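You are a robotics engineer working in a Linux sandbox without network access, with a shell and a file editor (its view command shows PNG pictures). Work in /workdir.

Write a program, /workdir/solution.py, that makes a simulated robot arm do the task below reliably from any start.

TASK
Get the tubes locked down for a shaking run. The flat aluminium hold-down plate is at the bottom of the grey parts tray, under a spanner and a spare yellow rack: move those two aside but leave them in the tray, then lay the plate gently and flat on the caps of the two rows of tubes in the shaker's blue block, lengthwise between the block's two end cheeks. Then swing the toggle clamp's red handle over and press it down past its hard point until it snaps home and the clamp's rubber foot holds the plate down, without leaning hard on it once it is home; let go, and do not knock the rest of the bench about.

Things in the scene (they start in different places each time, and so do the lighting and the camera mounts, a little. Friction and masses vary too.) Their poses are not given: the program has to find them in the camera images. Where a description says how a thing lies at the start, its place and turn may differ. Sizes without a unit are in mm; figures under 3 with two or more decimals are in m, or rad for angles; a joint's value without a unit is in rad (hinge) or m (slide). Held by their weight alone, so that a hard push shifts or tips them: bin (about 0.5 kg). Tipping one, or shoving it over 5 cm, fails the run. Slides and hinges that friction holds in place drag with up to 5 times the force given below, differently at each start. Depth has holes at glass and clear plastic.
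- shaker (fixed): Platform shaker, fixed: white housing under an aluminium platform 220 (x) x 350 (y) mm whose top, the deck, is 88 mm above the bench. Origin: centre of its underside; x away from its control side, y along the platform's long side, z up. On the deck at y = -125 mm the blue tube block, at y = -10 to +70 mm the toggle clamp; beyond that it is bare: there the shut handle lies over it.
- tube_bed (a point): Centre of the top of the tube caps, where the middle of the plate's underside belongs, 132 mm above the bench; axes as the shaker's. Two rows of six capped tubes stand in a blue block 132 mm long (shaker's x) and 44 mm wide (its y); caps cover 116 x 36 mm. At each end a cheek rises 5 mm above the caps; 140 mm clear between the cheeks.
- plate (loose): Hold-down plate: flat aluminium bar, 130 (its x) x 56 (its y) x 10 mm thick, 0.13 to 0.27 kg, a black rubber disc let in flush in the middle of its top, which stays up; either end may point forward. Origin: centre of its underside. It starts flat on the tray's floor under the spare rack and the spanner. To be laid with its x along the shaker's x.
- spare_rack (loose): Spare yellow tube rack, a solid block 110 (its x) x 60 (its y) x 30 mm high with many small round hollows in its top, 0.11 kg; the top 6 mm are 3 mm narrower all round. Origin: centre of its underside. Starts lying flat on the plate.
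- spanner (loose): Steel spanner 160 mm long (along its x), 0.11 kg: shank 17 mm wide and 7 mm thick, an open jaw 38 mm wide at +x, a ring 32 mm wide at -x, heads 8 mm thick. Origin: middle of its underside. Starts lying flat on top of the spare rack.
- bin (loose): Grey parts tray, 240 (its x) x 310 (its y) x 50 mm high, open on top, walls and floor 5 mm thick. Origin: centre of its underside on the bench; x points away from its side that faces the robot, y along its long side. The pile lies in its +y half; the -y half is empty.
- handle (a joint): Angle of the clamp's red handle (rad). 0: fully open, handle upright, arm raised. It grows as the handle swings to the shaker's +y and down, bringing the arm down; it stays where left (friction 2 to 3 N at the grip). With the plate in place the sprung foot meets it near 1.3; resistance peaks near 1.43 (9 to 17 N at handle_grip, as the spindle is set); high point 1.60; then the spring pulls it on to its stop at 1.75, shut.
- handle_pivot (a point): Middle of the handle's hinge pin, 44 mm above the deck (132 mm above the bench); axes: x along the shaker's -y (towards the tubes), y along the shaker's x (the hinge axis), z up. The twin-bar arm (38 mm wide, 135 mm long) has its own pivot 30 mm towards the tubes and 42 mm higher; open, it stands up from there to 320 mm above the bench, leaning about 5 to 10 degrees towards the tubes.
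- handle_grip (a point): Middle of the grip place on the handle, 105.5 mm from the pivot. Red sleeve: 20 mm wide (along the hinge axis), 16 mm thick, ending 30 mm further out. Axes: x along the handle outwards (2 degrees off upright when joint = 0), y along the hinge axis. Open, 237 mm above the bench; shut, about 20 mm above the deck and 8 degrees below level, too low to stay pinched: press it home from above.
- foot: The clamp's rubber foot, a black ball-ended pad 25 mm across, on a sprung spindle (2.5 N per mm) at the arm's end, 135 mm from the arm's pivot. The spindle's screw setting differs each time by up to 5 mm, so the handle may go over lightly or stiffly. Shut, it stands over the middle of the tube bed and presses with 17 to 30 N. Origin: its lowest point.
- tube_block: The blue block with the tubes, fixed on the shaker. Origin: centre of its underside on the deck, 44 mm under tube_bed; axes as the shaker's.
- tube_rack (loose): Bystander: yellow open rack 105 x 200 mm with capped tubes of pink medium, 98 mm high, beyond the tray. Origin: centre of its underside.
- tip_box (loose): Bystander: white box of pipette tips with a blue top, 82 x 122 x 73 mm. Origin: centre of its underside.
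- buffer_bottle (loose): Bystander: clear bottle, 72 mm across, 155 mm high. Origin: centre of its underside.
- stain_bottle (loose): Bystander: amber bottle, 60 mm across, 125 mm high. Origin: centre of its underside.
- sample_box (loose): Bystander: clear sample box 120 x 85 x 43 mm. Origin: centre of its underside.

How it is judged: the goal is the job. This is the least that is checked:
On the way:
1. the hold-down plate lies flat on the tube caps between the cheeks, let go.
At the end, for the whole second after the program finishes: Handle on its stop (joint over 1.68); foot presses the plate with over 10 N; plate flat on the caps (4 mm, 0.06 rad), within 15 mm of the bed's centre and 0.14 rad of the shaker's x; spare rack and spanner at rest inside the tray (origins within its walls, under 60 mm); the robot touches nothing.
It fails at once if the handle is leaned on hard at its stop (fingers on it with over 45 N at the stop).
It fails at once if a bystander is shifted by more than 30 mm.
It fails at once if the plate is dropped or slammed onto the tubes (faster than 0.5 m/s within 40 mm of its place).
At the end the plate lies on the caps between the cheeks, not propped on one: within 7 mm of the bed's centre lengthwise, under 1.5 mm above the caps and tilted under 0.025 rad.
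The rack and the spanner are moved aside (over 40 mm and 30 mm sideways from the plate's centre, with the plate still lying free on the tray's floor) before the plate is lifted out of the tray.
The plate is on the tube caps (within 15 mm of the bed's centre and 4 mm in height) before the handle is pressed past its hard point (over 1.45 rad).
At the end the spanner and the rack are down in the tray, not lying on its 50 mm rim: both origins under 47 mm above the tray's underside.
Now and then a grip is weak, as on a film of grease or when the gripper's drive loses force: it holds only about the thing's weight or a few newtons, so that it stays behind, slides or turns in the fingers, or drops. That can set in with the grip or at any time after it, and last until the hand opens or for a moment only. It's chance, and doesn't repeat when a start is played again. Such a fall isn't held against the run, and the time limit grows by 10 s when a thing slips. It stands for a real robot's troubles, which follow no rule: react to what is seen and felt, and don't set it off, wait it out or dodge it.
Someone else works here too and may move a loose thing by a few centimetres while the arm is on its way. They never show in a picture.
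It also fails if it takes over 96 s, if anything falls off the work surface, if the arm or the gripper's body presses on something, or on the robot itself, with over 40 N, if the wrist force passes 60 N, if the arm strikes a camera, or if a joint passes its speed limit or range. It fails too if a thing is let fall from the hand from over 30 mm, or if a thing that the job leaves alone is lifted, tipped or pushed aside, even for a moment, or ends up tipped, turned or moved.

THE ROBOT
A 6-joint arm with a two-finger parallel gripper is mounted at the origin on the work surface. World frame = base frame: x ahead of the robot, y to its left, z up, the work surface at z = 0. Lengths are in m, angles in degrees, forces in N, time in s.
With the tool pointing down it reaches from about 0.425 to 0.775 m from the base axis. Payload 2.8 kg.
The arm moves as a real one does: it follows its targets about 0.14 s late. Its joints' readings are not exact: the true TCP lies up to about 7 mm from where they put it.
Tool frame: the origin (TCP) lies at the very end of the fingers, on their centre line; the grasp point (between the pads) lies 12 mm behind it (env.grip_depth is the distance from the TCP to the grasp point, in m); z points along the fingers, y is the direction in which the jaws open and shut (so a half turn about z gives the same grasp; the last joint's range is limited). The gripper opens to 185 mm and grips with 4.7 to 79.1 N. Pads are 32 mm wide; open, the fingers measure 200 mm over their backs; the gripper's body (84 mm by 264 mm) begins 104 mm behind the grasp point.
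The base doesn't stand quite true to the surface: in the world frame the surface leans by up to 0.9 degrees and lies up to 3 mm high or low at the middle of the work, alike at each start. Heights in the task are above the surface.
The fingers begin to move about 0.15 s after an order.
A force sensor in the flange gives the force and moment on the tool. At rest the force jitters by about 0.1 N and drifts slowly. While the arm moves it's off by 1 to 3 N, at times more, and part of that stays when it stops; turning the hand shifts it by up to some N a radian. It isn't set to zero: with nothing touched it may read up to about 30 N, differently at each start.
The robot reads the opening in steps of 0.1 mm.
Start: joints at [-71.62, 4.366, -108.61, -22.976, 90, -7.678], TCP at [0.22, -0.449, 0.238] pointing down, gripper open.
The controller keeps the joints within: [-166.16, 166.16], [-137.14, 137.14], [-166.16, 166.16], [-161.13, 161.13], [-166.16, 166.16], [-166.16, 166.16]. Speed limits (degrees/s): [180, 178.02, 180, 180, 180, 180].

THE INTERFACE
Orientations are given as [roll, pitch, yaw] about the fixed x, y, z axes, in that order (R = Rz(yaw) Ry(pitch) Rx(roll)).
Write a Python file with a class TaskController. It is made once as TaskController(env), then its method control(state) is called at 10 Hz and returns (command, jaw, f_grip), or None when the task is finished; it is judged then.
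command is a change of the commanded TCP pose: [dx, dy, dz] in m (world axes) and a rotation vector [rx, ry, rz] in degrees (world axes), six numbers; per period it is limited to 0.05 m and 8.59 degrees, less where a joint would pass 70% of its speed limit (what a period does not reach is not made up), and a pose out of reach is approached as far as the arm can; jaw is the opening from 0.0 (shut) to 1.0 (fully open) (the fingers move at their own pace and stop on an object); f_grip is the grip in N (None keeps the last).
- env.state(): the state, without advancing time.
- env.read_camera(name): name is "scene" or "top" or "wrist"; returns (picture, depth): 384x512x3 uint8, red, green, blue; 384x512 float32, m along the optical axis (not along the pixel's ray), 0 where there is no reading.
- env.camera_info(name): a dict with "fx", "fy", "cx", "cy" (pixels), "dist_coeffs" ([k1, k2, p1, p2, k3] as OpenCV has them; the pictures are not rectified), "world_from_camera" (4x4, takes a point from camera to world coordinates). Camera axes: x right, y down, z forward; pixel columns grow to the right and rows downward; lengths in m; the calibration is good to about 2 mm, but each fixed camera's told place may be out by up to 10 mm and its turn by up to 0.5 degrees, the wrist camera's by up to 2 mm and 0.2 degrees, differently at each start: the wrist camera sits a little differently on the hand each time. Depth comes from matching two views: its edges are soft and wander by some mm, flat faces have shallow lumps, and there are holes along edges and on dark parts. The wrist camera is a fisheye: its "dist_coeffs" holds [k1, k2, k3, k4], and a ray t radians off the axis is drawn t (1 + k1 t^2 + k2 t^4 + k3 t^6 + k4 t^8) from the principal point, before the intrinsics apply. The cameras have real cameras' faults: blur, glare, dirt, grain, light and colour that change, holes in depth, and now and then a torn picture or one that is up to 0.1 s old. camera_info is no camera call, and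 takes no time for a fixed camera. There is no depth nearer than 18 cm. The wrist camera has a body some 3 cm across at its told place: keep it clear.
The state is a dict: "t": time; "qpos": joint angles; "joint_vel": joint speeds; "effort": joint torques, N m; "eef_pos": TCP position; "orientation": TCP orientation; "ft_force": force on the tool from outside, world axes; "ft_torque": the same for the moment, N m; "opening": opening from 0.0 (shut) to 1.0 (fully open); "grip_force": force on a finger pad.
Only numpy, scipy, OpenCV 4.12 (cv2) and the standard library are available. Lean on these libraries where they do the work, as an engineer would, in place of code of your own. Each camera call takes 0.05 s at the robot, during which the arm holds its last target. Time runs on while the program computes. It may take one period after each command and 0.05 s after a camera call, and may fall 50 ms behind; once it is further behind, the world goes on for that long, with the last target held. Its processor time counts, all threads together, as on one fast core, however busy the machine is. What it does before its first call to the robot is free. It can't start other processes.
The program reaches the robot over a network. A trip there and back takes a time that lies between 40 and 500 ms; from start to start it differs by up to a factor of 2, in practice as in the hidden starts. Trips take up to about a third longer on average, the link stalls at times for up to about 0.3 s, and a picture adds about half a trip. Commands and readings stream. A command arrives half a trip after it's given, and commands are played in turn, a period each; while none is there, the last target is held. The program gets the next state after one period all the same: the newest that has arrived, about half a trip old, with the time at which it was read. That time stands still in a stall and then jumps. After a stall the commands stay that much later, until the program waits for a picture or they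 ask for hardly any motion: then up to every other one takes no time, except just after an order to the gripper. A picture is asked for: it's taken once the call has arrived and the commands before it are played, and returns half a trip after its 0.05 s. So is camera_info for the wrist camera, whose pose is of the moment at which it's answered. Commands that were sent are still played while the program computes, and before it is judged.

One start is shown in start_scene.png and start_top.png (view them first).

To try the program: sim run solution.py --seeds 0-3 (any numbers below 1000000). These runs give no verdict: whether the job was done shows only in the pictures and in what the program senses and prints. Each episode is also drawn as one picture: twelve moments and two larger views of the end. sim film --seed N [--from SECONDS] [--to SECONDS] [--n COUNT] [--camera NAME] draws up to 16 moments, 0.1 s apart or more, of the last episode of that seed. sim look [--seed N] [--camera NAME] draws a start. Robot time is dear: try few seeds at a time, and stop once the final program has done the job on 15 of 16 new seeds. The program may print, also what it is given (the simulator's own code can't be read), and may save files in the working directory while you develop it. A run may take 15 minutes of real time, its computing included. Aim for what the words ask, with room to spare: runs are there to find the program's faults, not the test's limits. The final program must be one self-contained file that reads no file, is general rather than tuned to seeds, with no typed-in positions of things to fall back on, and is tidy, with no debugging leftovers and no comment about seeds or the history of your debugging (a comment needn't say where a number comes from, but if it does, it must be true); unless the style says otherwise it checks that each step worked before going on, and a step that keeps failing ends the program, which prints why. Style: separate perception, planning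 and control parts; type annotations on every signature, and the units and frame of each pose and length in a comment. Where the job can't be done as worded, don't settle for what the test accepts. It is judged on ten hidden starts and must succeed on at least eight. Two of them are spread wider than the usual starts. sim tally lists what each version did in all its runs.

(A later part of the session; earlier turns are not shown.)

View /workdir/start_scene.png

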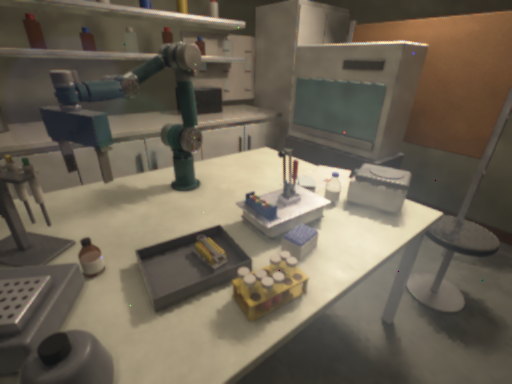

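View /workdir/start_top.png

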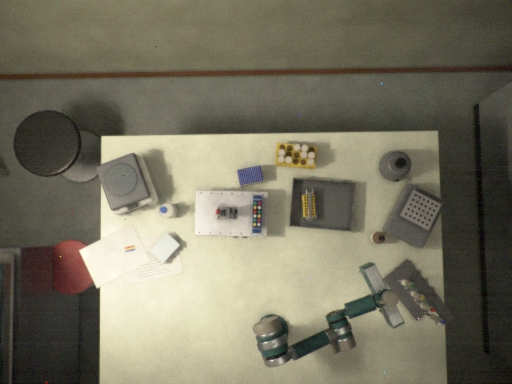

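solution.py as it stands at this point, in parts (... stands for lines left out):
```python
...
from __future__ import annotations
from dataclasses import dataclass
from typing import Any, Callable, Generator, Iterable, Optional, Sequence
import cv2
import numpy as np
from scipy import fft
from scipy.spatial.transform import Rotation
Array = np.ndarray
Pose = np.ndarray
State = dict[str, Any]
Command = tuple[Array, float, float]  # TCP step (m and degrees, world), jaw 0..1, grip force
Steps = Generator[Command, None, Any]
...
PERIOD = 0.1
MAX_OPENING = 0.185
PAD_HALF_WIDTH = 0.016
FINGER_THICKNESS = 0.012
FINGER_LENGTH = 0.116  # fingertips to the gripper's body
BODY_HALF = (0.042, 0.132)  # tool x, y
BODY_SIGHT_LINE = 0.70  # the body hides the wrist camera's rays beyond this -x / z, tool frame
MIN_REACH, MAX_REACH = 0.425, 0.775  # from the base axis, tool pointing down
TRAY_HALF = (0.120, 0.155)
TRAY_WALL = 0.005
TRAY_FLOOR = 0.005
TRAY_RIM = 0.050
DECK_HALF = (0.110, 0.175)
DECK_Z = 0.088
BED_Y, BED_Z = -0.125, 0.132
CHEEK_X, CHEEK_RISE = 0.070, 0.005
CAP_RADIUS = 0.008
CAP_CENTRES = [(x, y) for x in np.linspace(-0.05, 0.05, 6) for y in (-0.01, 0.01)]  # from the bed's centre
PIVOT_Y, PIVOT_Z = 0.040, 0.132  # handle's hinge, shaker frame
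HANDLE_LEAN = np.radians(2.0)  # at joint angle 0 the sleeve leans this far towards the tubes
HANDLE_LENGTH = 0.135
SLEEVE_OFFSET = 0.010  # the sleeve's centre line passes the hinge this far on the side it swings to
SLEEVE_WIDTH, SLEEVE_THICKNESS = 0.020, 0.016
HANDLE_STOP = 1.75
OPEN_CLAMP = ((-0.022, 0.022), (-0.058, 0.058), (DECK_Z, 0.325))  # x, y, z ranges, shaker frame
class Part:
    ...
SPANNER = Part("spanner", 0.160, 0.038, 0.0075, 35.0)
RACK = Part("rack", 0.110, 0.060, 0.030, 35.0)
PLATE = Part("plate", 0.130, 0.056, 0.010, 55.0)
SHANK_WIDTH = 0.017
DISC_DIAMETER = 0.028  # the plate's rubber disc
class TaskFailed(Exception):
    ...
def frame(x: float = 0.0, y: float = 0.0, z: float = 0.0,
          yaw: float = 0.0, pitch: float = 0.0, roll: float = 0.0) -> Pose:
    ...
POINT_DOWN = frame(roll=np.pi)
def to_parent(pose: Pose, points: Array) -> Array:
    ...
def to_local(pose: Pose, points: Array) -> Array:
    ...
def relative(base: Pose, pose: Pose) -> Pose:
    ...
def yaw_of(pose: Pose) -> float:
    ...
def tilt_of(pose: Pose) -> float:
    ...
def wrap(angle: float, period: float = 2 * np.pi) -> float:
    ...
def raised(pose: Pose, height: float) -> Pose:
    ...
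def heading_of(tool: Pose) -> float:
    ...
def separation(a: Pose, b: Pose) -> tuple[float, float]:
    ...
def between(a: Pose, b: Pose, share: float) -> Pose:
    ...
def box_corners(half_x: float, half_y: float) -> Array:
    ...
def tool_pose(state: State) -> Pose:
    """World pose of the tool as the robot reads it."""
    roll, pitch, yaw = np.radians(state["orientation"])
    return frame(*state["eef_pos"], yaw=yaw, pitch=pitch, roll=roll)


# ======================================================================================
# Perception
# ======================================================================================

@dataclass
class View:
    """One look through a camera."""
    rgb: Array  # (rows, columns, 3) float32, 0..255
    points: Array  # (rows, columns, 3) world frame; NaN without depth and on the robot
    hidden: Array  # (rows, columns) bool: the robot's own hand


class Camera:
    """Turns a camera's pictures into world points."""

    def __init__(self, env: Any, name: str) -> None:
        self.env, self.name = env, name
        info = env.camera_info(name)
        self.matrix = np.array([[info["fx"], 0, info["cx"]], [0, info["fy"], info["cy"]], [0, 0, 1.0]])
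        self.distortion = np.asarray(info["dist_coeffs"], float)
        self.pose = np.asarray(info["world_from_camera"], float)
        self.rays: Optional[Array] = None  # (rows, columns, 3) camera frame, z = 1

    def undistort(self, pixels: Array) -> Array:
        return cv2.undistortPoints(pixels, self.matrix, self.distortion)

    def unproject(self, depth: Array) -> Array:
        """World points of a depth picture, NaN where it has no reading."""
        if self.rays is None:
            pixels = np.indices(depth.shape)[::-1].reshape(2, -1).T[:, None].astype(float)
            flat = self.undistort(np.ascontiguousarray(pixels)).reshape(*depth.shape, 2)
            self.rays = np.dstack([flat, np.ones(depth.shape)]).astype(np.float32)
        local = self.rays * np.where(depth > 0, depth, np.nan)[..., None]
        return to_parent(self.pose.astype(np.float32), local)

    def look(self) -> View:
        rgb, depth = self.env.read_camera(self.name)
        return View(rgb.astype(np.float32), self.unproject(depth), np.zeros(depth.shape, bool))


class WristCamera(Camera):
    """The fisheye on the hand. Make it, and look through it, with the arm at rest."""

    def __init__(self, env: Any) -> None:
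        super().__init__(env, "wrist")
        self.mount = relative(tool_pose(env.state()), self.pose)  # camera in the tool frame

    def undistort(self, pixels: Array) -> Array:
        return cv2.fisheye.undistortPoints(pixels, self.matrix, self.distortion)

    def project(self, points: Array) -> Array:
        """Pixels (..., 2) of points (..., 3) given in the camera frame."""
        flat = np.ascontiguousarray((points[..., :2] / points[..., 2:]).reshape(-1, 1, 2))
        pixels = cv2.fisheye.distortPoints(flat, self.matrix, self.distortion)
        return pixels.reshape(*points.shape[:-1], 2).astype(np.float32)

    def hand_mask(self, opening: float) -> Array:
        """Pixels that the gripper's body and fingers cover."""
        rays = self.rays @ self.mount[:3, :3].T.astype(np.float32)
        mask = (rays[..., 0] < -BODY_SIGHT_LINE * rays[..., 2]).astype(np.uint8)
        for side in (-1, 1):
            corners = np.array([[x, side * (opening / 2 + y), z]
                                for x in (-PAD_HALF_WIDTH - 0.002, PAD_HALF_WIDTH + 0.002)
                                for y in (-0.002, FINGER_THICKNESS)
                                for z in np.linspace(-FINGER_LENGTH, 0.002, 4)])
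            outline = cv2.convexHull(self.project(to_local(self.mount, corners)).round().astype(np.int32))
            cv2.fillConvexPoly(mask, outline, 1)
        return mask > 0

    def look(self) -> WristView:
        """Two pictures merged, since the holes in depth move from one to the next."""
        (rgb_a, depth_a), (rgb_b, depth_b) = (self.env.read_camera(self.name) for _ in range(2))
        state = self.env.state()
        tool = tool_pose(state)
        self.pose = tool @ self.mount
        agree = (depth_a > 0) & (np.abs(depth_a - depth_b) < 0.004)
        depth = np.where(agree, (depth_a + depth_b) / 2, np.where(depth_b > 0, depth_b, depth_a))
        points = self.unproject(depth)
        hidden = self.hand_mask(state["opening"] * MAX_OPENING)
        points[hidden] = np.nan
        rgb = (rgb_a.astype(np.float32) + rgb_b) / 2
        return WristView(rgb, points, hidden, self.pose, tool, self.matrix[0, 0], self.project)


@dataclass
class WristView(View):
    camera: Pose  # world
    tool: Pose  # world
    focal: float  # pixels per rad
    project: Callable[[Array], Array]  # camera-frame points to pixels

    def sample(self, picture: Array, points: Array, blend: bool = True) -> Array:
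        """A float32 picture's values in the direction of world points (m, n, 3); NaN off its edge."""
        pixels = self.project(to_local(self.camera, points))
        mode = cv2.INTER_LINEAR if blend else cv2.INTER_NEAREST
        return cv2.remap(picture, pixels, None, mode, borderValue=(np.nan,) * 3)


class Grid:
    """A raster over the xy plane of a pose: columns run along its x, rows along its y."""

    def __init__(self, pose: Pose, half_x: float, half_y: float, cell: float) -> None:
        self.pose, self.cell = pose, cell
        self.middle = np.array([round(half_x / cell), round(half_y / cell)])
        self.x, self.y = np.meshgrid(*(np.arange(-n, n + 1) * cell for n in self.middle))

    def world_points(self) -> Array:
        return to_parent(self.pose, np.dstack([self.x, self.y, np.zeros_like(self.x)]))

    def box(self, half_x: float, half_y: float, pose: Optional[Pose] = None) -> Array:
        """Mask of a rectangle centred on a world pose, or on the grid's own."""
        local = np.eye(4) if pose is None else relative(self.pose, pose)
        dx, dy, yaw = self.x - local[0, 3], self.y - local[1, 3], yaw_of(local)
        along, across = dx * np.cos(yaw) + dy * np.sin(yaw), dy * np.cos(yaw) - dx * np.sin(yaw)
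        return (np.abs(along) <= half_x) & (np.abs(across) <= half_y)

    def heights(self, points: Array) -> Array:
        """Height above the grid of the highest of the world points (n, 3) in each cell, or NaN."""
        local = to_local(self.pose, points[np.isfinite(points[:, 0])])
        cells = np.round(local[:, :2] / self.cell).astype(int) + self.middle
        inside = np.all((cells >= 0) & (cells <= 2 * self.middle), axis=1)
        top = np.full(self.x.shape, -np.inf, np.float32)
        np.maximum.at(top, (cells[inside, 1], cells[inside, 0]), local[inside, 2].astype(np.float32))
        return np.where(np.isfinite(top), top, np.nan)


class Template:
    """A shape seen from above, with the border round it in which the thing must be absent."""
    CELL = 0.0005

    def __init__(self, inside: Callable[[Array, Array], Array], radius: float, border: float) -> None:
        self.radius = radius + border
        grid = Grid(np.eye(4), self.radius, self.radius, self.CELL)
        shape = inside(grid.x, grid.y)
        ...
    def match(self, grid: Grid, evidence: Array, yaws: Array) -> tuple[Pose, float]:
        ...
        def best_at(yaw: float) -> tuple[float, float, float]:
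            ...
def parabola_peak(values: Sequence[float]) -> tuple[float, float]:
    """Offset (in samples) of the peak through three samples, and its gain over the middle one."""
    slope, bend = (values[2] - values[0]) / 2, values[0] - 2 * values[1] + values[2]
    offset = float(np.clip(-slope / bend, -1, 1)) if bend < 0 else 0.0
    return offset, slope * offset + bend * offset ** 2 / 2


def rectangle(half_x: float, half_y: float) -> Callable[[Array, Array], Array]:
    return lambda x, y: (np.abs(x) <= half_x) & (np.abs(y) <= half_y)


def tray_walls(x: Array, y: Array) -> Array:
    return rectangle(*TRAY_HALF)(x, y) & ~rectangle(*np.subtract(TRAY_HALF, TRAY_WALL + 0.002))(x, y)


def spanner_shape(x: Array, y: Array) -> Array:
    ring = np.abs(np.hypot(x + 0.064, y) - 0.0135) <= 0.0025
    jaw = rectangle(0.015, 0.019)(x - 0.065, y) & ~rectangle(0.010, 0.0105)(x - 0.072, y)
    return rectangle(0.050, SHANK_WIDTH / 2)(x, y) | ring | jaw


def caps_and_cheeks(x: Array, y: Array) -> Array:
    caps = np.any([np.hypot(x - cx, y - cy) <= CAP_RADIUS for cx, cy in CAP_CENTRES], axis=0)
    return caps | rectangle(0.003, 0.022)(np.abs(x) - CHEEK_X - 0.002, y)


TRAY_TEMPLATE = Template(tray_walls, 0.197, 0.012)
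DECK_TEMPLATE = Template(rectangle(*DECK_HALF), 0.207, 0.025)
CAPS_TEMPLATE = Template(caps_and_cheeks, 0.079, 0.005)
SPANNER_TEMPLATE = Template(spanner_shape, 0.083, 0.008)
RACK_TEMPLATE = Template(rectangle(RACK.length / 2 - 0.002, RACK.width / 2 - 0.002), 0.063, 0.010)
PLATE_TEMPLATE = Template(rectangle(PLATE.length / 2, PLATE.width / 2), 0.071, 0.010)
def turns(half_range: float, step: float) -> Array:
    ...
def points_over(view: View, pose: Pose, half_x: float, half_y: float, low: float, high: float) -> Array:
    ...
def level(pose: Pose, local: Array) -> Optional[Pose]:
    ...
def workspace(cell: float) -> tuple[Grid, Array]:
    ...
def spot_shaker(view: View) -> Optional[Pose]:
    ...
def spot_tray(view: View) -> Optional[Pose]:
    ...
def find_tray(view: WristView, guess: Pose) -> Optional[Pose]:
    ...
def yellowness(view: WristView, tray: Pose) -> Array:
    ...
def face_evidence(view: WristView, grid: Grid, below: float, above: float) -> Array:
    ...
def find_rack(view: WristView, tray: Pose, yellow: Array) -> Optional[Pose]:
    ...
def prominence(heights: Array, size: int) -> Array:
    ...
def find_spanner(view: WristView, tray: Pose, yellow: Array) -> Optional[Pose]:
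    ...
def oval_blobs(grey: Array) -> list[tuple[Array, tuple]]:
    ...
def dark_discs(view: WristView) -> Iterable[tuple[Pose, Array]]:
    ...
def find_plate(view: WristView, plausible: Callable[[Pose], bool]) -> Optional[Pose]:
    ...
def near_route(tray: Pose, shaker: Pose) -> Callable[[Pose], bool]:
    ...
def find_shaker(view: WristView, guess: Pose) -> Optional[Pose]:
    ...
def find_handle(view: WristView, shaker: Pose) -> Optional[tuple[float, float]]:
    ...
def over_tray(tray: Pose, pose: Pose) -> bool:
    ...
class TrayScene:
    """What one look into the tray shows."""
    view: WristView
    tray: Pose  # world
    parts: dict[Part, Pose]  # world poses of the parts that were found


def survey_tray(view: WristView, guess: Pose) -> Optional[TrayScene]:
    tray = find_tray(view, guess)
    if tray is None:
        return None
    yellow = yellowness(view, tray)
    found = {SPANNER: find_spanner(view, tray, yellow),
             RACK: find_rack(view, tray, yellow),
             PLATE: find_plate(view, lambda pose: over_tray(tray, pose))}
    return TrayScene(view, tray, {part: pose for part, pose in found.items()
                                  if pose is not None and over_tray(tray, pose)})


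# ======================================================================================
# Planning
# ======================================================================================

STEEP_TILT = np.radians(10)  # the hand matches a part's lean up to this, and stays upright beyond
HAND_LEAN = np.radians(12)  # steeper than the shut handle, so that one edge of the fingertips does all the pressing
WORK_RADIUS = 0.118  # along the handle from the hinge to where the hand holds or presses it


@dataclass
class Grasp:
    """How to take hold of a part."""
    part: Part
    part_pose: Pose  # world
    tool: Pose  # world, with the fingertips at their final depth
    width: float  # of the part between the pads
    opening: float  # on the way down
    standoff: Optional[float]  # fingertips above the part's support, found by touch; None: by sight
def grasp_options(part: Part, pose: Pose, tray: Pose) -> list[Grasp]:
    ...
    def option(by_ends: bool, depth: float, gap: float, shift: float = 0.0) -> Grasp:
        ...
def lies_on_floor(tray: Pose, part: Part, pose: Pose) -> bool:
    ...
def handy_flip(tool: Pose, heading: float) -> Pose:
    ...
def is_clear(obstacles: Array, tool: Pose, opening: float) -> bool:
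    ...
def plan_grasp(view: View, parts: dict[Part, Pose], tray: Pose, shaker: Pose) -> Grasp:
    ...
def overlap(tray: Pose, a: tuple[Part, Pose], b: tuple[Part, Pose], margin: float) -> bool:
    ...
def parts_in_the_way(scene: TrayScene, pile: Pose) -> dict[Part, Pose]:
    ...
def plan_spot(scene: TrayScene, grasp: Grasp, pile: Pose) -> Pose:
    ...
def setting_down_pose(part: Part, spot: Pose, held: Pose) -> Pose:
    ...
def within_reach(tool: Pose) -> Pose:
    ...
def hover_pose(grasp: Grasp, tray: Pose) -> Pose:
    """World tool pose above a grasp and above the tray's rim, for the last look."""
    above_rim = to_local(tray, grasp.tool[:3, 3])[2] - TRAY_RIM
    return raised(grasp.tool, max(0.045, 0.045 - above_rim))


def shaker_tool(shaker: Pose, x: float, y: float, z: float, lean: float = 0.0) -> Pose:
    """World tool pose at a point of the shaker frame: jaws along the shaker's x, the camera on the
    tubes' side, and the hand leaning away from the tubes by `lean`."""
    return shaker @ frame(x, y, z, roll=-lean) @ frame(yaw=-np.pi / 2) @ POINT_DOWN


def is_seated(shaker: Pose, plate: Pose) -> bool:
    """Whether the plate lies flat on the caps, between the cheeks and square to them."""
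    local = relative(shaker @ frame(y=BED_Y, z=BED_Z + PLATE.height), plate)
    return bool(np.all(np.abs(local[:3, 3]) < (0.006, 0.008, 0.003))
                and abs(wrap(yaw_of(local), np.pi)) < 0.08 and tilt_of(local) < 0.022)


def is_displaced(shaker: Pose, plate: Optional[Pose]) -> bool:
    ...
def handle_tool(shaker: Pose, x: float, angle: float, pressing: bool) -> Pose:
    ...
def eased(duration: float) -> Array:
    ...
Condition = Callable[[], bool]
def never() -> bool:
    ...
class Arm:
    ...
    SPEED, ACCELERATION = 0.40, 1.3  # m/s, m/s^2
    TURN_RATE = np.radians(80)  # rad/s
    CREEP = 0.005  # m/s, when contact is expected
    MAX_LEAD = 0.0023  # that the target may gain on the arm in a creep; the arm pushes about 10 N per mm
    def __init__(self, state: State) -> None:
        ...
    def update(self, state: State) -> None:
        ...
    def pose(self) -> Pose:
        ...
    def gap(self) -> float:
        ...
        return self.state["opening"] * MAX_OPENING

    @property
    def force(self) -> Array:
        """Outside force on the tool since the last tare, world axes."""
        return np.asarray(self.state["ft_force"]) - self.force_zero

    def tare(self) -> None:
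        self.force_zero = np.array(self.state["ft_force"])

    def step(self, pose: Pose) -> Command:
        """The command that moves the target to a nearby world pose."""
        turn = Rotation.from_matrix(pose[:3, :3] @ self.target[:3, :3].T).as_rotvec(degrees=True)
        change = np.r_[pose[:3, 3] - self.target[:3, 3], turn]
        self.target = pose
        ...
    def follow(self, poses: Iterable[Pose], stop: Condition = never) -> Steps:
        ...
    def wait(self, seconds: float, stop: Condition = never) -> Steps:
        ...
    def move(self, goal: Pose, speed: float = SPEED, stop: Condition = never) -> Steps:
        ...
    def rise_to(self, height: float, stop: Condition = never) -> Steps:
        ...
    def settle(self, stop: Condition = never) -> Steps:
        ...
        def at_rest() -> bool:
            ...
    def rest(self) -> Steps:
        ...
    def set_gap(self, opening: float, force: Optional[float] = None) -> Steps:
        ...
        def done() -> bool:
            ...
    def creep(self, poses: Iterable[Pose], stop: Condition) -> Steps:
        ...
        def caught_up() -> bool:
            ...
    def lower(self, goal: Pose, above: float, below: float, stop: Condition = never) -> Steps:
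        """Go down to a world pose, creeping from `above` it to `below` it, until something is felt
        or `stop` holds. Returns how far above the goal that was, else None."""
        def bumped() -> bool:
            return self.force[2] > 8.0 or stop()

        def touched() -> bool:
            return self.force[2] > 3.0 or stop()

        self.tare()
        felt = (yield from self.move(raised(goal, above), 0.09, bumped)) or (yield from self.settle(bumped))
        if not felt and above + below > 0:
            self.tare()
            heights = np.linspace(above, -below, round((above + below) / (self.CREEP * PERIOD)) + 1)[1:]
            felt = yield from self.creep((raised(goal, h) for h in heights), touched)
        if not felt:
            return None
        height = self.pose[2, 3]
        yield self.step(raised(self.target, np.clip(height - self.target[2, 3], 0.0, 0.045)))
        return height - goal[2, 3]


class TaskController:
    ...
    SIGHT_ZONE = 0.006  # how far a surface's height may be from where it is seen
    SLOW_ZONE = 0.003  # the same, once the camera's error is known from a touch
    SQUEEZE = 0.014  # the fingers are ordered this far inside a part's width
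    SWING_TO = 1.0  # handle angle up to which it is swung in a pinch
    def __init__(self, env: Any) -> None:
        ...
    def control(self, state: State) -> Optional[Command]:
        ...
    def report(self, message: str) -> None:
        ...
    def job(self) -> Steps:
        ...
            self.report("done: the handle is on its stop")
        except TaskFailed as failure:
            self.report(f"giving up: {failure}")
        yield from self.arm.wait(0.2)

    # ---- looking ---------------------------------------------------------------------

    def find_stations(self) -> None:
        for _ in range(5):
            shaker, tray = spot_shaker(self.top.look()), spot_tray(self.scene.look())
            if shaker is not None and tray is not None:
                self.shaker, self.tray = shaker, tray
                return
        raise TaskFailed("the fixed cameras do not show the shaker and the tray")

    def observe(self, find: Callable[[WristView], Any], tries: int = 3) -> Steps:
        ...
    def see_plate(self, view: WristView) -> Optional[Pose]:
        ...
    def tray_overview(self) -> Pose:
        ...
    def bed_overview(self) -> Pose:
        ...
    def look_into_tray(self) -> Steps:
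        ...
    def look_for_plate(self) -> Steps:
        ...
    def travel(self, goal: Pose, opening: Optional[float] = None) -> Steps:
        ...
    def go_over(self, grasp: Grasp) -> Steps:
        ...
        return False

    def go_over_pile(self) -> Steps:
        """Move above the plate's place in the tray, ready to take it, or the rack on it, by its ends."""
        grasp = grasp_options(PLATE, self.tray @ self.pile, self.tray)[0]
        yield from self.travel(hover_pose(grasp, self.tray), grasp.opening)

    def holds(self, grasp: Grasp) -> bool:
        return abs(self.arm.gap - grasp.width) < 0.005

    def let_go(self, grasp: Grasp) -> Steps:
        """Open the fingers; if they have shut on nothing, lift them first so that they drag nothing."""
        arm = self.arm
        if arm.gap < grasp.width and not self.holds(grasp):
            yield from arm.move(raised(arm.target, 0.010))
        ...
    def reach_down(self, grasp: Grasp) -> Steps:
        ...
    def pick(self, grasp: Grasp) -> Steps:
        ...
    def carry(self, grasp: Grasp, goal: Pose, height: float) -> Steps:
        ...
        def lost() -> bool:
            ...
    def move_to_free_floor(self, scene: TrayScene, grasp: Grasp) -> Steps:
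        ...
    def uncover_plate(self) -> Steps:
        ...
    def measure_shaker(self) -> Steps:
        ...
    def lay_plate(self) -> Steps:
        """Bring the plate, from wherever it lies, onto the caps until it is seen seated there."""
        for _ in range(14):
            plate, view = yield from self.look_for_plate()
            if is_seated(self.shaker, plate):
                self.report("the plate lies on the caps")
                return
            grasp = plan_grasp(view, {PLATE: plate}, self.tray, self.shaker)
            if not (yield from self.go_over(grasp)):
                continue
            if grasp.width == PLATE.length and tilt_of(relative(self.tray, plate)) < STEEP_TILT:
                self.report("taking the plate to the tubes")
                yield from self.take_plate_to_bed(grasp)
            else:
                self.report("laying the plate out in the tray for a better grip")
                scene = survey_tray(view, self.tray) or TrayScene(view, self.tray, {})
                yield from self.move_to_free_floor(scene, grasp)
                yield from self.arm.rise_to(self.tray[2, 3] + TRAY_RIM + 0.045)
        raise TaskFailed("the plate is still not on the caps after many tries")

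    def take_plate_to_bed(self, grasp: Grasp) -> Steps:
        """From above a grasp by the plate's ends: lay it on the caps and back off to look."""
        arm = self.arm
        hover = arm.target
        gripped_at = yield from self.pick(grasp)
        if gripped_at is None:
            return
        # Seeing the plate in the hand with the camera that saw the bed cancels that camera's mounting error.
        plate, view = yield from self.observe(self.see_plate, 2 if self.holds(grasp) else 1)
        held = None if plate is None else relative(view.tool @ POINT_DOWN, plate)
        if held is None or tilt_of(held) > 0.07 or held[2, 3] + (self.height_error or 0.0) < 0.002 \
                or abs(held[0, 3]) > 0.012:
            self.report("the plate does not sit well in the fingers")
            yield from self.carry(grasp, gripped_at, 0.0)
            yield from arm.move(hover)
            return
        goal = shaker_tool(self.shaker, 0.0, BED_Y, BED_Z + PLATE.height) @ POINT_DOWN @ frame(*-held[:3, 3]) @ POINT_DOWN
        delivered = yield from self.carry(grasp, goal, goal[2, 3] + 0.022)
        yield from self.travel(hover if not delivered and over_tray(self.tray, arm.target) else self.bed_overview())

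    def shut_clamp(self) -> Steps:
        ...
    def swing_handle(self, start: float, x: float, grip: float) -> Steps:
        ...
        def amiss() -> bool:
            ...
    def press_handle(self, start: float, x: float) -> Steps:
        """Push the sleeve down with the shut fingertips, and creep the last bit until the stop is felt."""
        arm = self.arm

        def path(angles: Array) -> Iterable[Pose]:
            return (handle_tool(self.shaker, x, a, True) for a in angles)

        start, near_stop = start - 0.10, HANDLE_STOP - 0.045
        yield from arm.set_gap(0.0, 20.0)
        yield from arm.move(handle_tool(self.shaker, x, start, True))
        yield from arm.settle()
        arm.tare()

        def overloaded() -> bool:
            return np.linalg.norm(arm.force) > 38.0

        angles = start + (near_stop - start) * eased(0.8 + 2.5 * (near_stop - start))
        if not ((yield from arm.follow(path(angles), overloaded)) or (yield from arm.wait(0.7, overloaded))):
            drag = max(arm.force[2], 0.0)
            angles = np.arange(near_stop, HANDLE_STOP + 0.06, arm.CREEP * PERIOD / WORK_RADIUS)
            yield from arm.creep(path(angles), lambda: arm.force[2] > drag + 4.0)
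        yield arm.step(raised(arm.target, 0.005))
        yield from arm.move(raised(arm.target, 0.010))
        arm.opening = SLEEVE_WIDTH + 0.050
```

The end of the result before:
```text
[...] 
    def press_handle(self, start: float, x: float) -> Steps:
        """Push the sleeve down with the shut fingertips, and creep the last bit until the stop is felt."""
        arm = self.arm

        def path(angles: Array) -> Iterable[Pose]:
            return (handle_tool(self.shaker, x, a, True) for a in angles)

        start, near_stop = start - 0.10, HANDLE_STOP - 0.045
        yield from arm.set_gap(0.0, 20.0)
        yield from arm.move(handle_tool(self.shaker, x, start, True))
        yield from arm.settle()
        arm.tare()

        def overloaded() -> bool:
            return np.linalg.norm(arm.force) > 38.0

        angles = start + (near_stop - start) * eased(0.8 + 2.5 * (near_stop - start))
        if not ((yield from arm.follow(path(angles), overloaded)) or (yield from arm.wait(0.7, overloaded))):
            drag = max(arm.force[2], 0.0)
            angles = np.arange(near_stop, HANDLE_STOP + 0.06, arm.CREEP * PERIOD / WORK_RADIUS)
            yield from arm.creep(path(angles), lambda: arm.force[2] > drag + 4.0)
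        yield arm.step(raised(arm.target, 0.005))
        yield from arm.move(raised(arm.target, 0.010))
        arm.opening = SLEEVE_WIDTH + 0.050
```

```bash
cd /workdir; python3 - <<'E'
exec(open('dev/ed.py').read())
block("        self.tare()\n        felt = (yield from self.move(raised(goal, above)","class TaskController",'''        def steps_down(start: Pose, depth: float) -> Iterable[Pose]:
            return (raised(start, -d) for d in np.linspace(0.0, depth, round(depth / (self.CREEP * PERIOD)) + 1)[1:])

        approach, felt = raised(goal, above), False
        for _ in range(3):
            self.tare()
            if not ((yield from self.move(approach, 0.09, bumped)) or (yield from self.settle(bumped))):
                self.tare()
                felt = above + below > 0 and (yield from self.creep(steps_down(approach, above + below), touched))
                break
            # The sensor errs while the arm moves, so a bump only counts if it is felt again at a creep.
            yield self.back_off(0.002)
            felt = stop() or (yield from self.wait(0.7, stop))
            self.tare()
            felt = felt or (yield from self.creep(steps_down(self.target, 0.008), touched))
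            if felt:
                break
        if not felt:
            return None
        height = self.pose[2, 3] - goal[2, 3]
        yield self.back_off(0.0)
        return height

    def back_off(self, extra: float) -> Command:
        """The command that takes the target back up to the arm's height, and `extra` more."""
        return self.step(raised(self.target, np.clip(self.pose[2, 3] - self.target[2, 3] + extra, 0.0, 0.045)))


''')
rep("max(0.045, 0.045 - above_rim)","max(0.045, 0.053 - above_rim)")
rep("TRAY_RIM + 0.045)","TRAY_RIM + 0.053)")
rep("""    def undistort(self, pixels: Array) -> Array:
        return cv2.undistortPoints""","""    def undistort(self, pixels: Array) -> Array:
        \"\"\"x / z and y / z, in the camera frame, of the rays through pixels (n, 1, 2).\"\"\"
        return cv2.undistortPoints""")
rep('        """Pixels that the gripper\'s body and fingers cover."""','        """Pixels that the gripper\'s body and fingers cover, with the pads `opening` (m) apart."""')
rep("        self.pose = np.asarray(info[\"world_from_camera\"], float)","        self.pose = np.asarray(info[\"world_from_camera\"], float)  # world")
rep("class WristView(View):\n","class WristView(View):\n    \"\"\"One look through the wrist camera.\"\"\"\n")
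rep('''"""A raster over the xy plane of a pose: columns run along its x, rows along its y."""''','''"""A raster over the xy plane of a world pose: columns run along its x, rows along its y.
    Half sizes, the cell size and the cell centres `x`, `y` are in m, in that pose's frame."""''')
rep("    def world_points(self) -> Array:\n","    def world_points(self) -> Array:\n        \"\"\"Cell centres (rows, columns, 3) in the world frame.\"\"\"\n")
rep('''"""A shape seen from above, with the border round it in which the thing must be absent."""''','''"""A shape seen from above, with the border round it in which the thing must be absent.
    `inside` tests x, y (m, the thing's frame); `radius` (m) bounds the shape; `border` is in m."""''')
rep("def rectangle(half_x: float, half_y: float) -> Callable[[Array, Array], Array]:\n","def rectangle(half_x: float, half_y: float) -> Callable[[Array, Array], Array]:\n    \"\"\"A test of whether x, y (m) are within a centred rectangle.\"\"\"\n")
rep("def tray_walls(x: Array, y: Array) -> Array:\n","def tray_walls(x: Array, y: Array) -> Array:\n    \"\"\"Whether x, y (m, tray frame) are on the walls.\"\"\"\n")
rep("def spanner_shape(x: Array, y: Array) -> Array:\n","def spanner_shape(x: Array, y: Array) -> Array:\n    \"\"\"Whether x, y (m, part frame) are on the spanner.\"\"\"\n")
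rep("def caps_and_cheeks(x: Array, y: Array) -> Array:\n","def caps_and_cheeks(x: Array, y: Array) -> Array:\n    \"\"\"Whether x, y (m from the bed's centre, shaker axes) are on a cap or a cheek.\"\"\"\n")
rep("def survey_tray(view: WristView, guess: Pose) -> Optional[TrayScene]:\n","def survey_tray(view: WristView, guess: Pose) -> Optional[TrayScene]:\n    \"\"\"The tray, near a guess of its world pose, and the parts in it.\"\"\"\n")
rep("    def tare(self) -> None:\n","    def tare(self) -> None:\n        \"\"\"Take the present force reading as zero.\"\"\"\n")
rep("    def holds(self, grasp: Grasp) -> bool:\n","    def holds(self, grasp: Grasp) -> bool:\n        \"\"\"Whether the fingers stand at the part's width.\"\"\"\n")
rep("    def find_stations(self) -> None:\n","    def find_stations(self) -> None:\n        \"\"\"Rough world poses of the shaker and the tray, from the fixed cameras.\"\"\"\n")
rep("""        if held is None or tilt_of(held) > 0.07 or held[2, 3] + (self.height_error or 0.0) < 0.002 \\
                or abs(held[0, 3]) > 0.012:""","""        if held is None or not sits_well(raised(held, self.height_error or 0.0)):""")
rep("""        goal = shaker_tool(self.shaker, 0.0, BED_Y, BED_Z + PLATE.height) @ POINT_DOWN @ frame(*-held[:3, 3]) @ POINT_DOWN
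""","""        goal = laying_pose(self.shaker, held)
""")
rep("        held = None if plate is None else relative(view.tool @ POINT_DOWN, plate)\n","        held = None if plate is None else relative(view.tool @ POINT_DOWN, plate)  # tool frame, turned z up\n")
rep("def is_seated(",'''def sits_well(held: Pose) -> bool:
    """Whether the plate is level, central and deep enough in the fingers, given its pose in the
    tool frame turned z up."""
    return tilt_of(held) < 0.07 and held[2, 3] > 0.002 and abs(held[0, 3]) < 0.012


def laying_pose(shaker: Pose, held: Pose) -> Pose:
    """World tool pose that lays the plate on the caps, given its pose in the tool frame turned z up."""
    return shaker_tool(shaker, 0.0, BED_Y, BED_Z + PLATE.height) @ POINT_DOWN @ frame(*-held[:3, 3]) @ POINT_DOWN


def is_seated(''')
rep('''"""Whether the plate lies flat on the caps, between the cheeks and square to them."""''','''"""Whether the plate (world pose) lies flat on the caps, between the cheeks and square to them."""''')
rep('''"""Push the sleeve down with the shut fingertips, and creep the last bit until the stop is felt."""''','''"""Push the sleeve (at angle `start`, and `x` in the shaker frame) down with the shut
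        fingertips, and creep the last bit until the stop is felt."""''')
rep("""    width: float  # of the part between the pads
    opening: float  # on the way down
    standoff: Optional[float]  # fingertips""","""    width: float  # m, of the part between the pads
    opening: float  # m, between the pads on the way down
    standoff: Optional[float]  # m, fingertips""")
save()
E
python3 - <<'E'
import ast,re
src=open('/workdir/solution.py').read(); t=ast.parse(src)
for n in ast.walk(t):
    if isinstance(n,ast.FunctionDef):
        if n.returns is None or any(a.annotation is None and a.arg!='self' for a in n.args.args): print('unannotated',n.name)
        if len(re.findall(r'\b'+n.name+r'\b',src))<2: print('unused',n.name)
for w in set(re.findall(r'\b[A-Z][A-Z_]{3,}\b',src)):
    if len(re.findall(r'\b'+w+r'\b',src))<2: print('once',w)
print([i+1 for i,l in enumerate(src.splitlines()) if len(l)>120], len(src.splitlines()))
E
sim run solution.py --seeds 100-107
```

```text
unused control
once INTER_NEAREST
once MORPH_OPEN
once MORPH_ELLIPSE
once INTER_LINEAR
[] 1372
seed 100: ran (75.49 s, 0.76 s of it while the program computed)
  peaks (forces smoothed over 0.04 s; joint_speed as a share of its limit): {'wrist_N': 22.11, 'joint_speed': 0.46}
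  printed:
    [  4.9 s] moving the spanner aside
    [ 10.2 s] the spanner slipped out of the fingers
    [ 13.2 s] moving the spanner aside
    [ 26.0 s] moving the rack aside
    [ 35.5 s] the plate lies free
    [ 41.0 s] taking the plate to the tubes
    [ 54.7 s] the plate lies on the caps
    [ 57.5 s] the handle stands at 0.144 rad
    [ 64.8 s] the handle stands at 0.966 rad
    [ 73.9 s] the handle stands at 1.744 rad
    [ 73.9 s] done: the handle is on its stop
seed 101: ran (64.38 s, 0.66 s of it while the program computed)
  peaks (forces smoothed over 0.04 s; joint_speed as a share of its limit): {'wrist_N': 21.01, 'joint_speed': 0.44}
  printed:
    [  4.7 s] moving the spanner aside
    [ 17.2 s] moving the rack aside
    [ 26.3 s] the plate lies free
    [ 32.2 s] taking the plate to the tubes
    [ 45.4 s] the plate lies on the caps
    [ 47.8 s] the handle stands at 0.083 rad
    [ 54.3 s] the handle stands at 0.964 rad
    [ 62.8 s] the handle stands at 1.744 rad
    [ 62.8 s] done: the handle is on its stop
seed 102: ran (62.69 s, 0.53 s of it while the program computed)
  peaks (forces smoothed over 0.04 s; joint_speed as a share of its limit): {'wrist_N': 18.94, 'joint_speed': 0.46}
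  printed:
    [  4.1 s] moving the spanner aside
    [ 16.7 s] moving the rack aside
    [ 25.9 s] the plate lies free
    [ 31.4 s] taking the plate to the tubes
    [ 44.2 s] the plate lies on the caps
    [ 46.4 s] the handle stands at 0.048 rad
    [ 53.4 s] the handle stands at 1.004 rad
    [ 61.1 s] the handle stands at 1.743 rad
    [ 61.1 s] done: the handle is on its stop
seed 103: ran (64.27 s, 0.87 s of it while the program computed)
  peaks (forces smoothed over 0.04 s; joint_speed as a share of its limit): {'wrist_N': 17.18, 'joint_speed': 0.45}
  printed:
    [  5.0 s] moving the spanner aside
    [ 18.0 s] moving the rack aside
    [ 27.9 s] the plate lies free
    [ 32.6 s] taking the plate to the tubes
    [ 45.5 s] the plate lies on the caps
    [ 47.9 s] the handle stands at 0.057 rad
    [ 54.3 s] the handle stands at 0.976 rad
    [ 62.7 s] the handle stands at 1.743 rad
    [ 62.7 s] done: the handle is on its stop
seed 104: ran (64.8 s, 0.72 s of it while the program computed)
  peaks (forces smoothed over 0.04 s; joint_speed as a share of its limit): {'wrist_N': 18.75, 'joint_speed': 0.46}
  printed:
    [  4.8 s] moving the spanner aside
    [ 17.7 s] moving the rack aside
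    [ 26.6 s] the plate lies free
    [ 31.7 s] taking the plate to the tubes
    [ 44.7 s] the plate lies on the caps
    [ 47.2 s] the handle stands at 0.087 rad
    [ 54.6 s] the handle stands at 0.997 rad
    [ 63.2 s] the handle stands at 1.744 rad
    [ 63.2 s] done: the handle is on its stop
seed 105: ran (63.18 s, 0.7 s of it while the program computed)
  peaks (forces smoothed over 0.04 s; joint_speed as a share of its limit): {'wrist_N': 15.99, 'joint_speed': 0.44}
  printed:
    [  4.2 s] moving the spanner aside
    [ 17.0 s] moving the rack aside
    [ 26.2 s] the plate lies free
    [ 33.0 s] taking the plate to the tubes
    [ 45.6 s] the plate lies on the caps
    [ 47.9 s] the handle stands at 0.108 rad
    [ 54.3 s] the handle stands at 1.334 rad
    [ 61.6 s] the handle stands at 1.743 rad
    [ 61.6 s] done: the handle is on its stop
seed 106: ran (65.62 s, 0.56 s of it while the program computed)
  peaks (forces smoothed over 0.04 s; joint_speed as a share of its limit): {'wrist_N': 24.42, 'joint_speed': 0.45}
  printed:
    [  4.7 s] moving the spanner aside
    [ 18.6 s] moving the rack aside
    [ 28.3 s] the plate lies free
    [ 33.2 s] taking the plate to the tubes
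    [ 45.9 s] the plate lies on the caps
    [ 48.2 s] the handle stands at 0.041 rad
    [ 54.6 s] the handle stands at 0.963 rad
    [ 63.9 s] the handle stands at 1.744 rad
    [ 63.9 s] done: the handle is on its stop
seed 107: ran (62.68 s, 0.76 s of it while the program computed)
  peaks (forces smoothed over 0.04 s; joint_speed as a share of its limit): {'wrist_N': 20.03, 'joint_speed': 0.45}
  printed:
    [  4.8 s] moving the spanner aside
    [ 16.6 s] moving the rack aside
    [ 25.7 s] the plate lies free
    [ 31.1 s] taking the plate to the tubes
    [ 44.2 s] the plate lies on the caps
    [ 46.5 s] the handle stands at 0.056 rad
    [ 53.0 s] the handle stands at 1.017 rad
    [ 61.1 s] the handle stands at 1.743 rad
    [ 61.1 s] done: the handle is on its stop
seed 100 drawn, picture: /workdir/pics/film_38_100.png
seed 101 drawn, picture: /workdir/pics/film_38_101.png
seed 102 drawn, picture: /workdir/pics/film_38_102.png
seed 103 drawn, picture: /workdir/pics/film_38_103.png
seed 104 drawn, picture: /workdir/pics/film_38_104.png
seed 105 drawn, picture: /workdir/pics/film_38_105.png
seed 106 drawn, picture: /workdir/pics/film_38_106.png
seed 107 drawn, picture: /workdir/pics/film_38_107.png
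8 run
```

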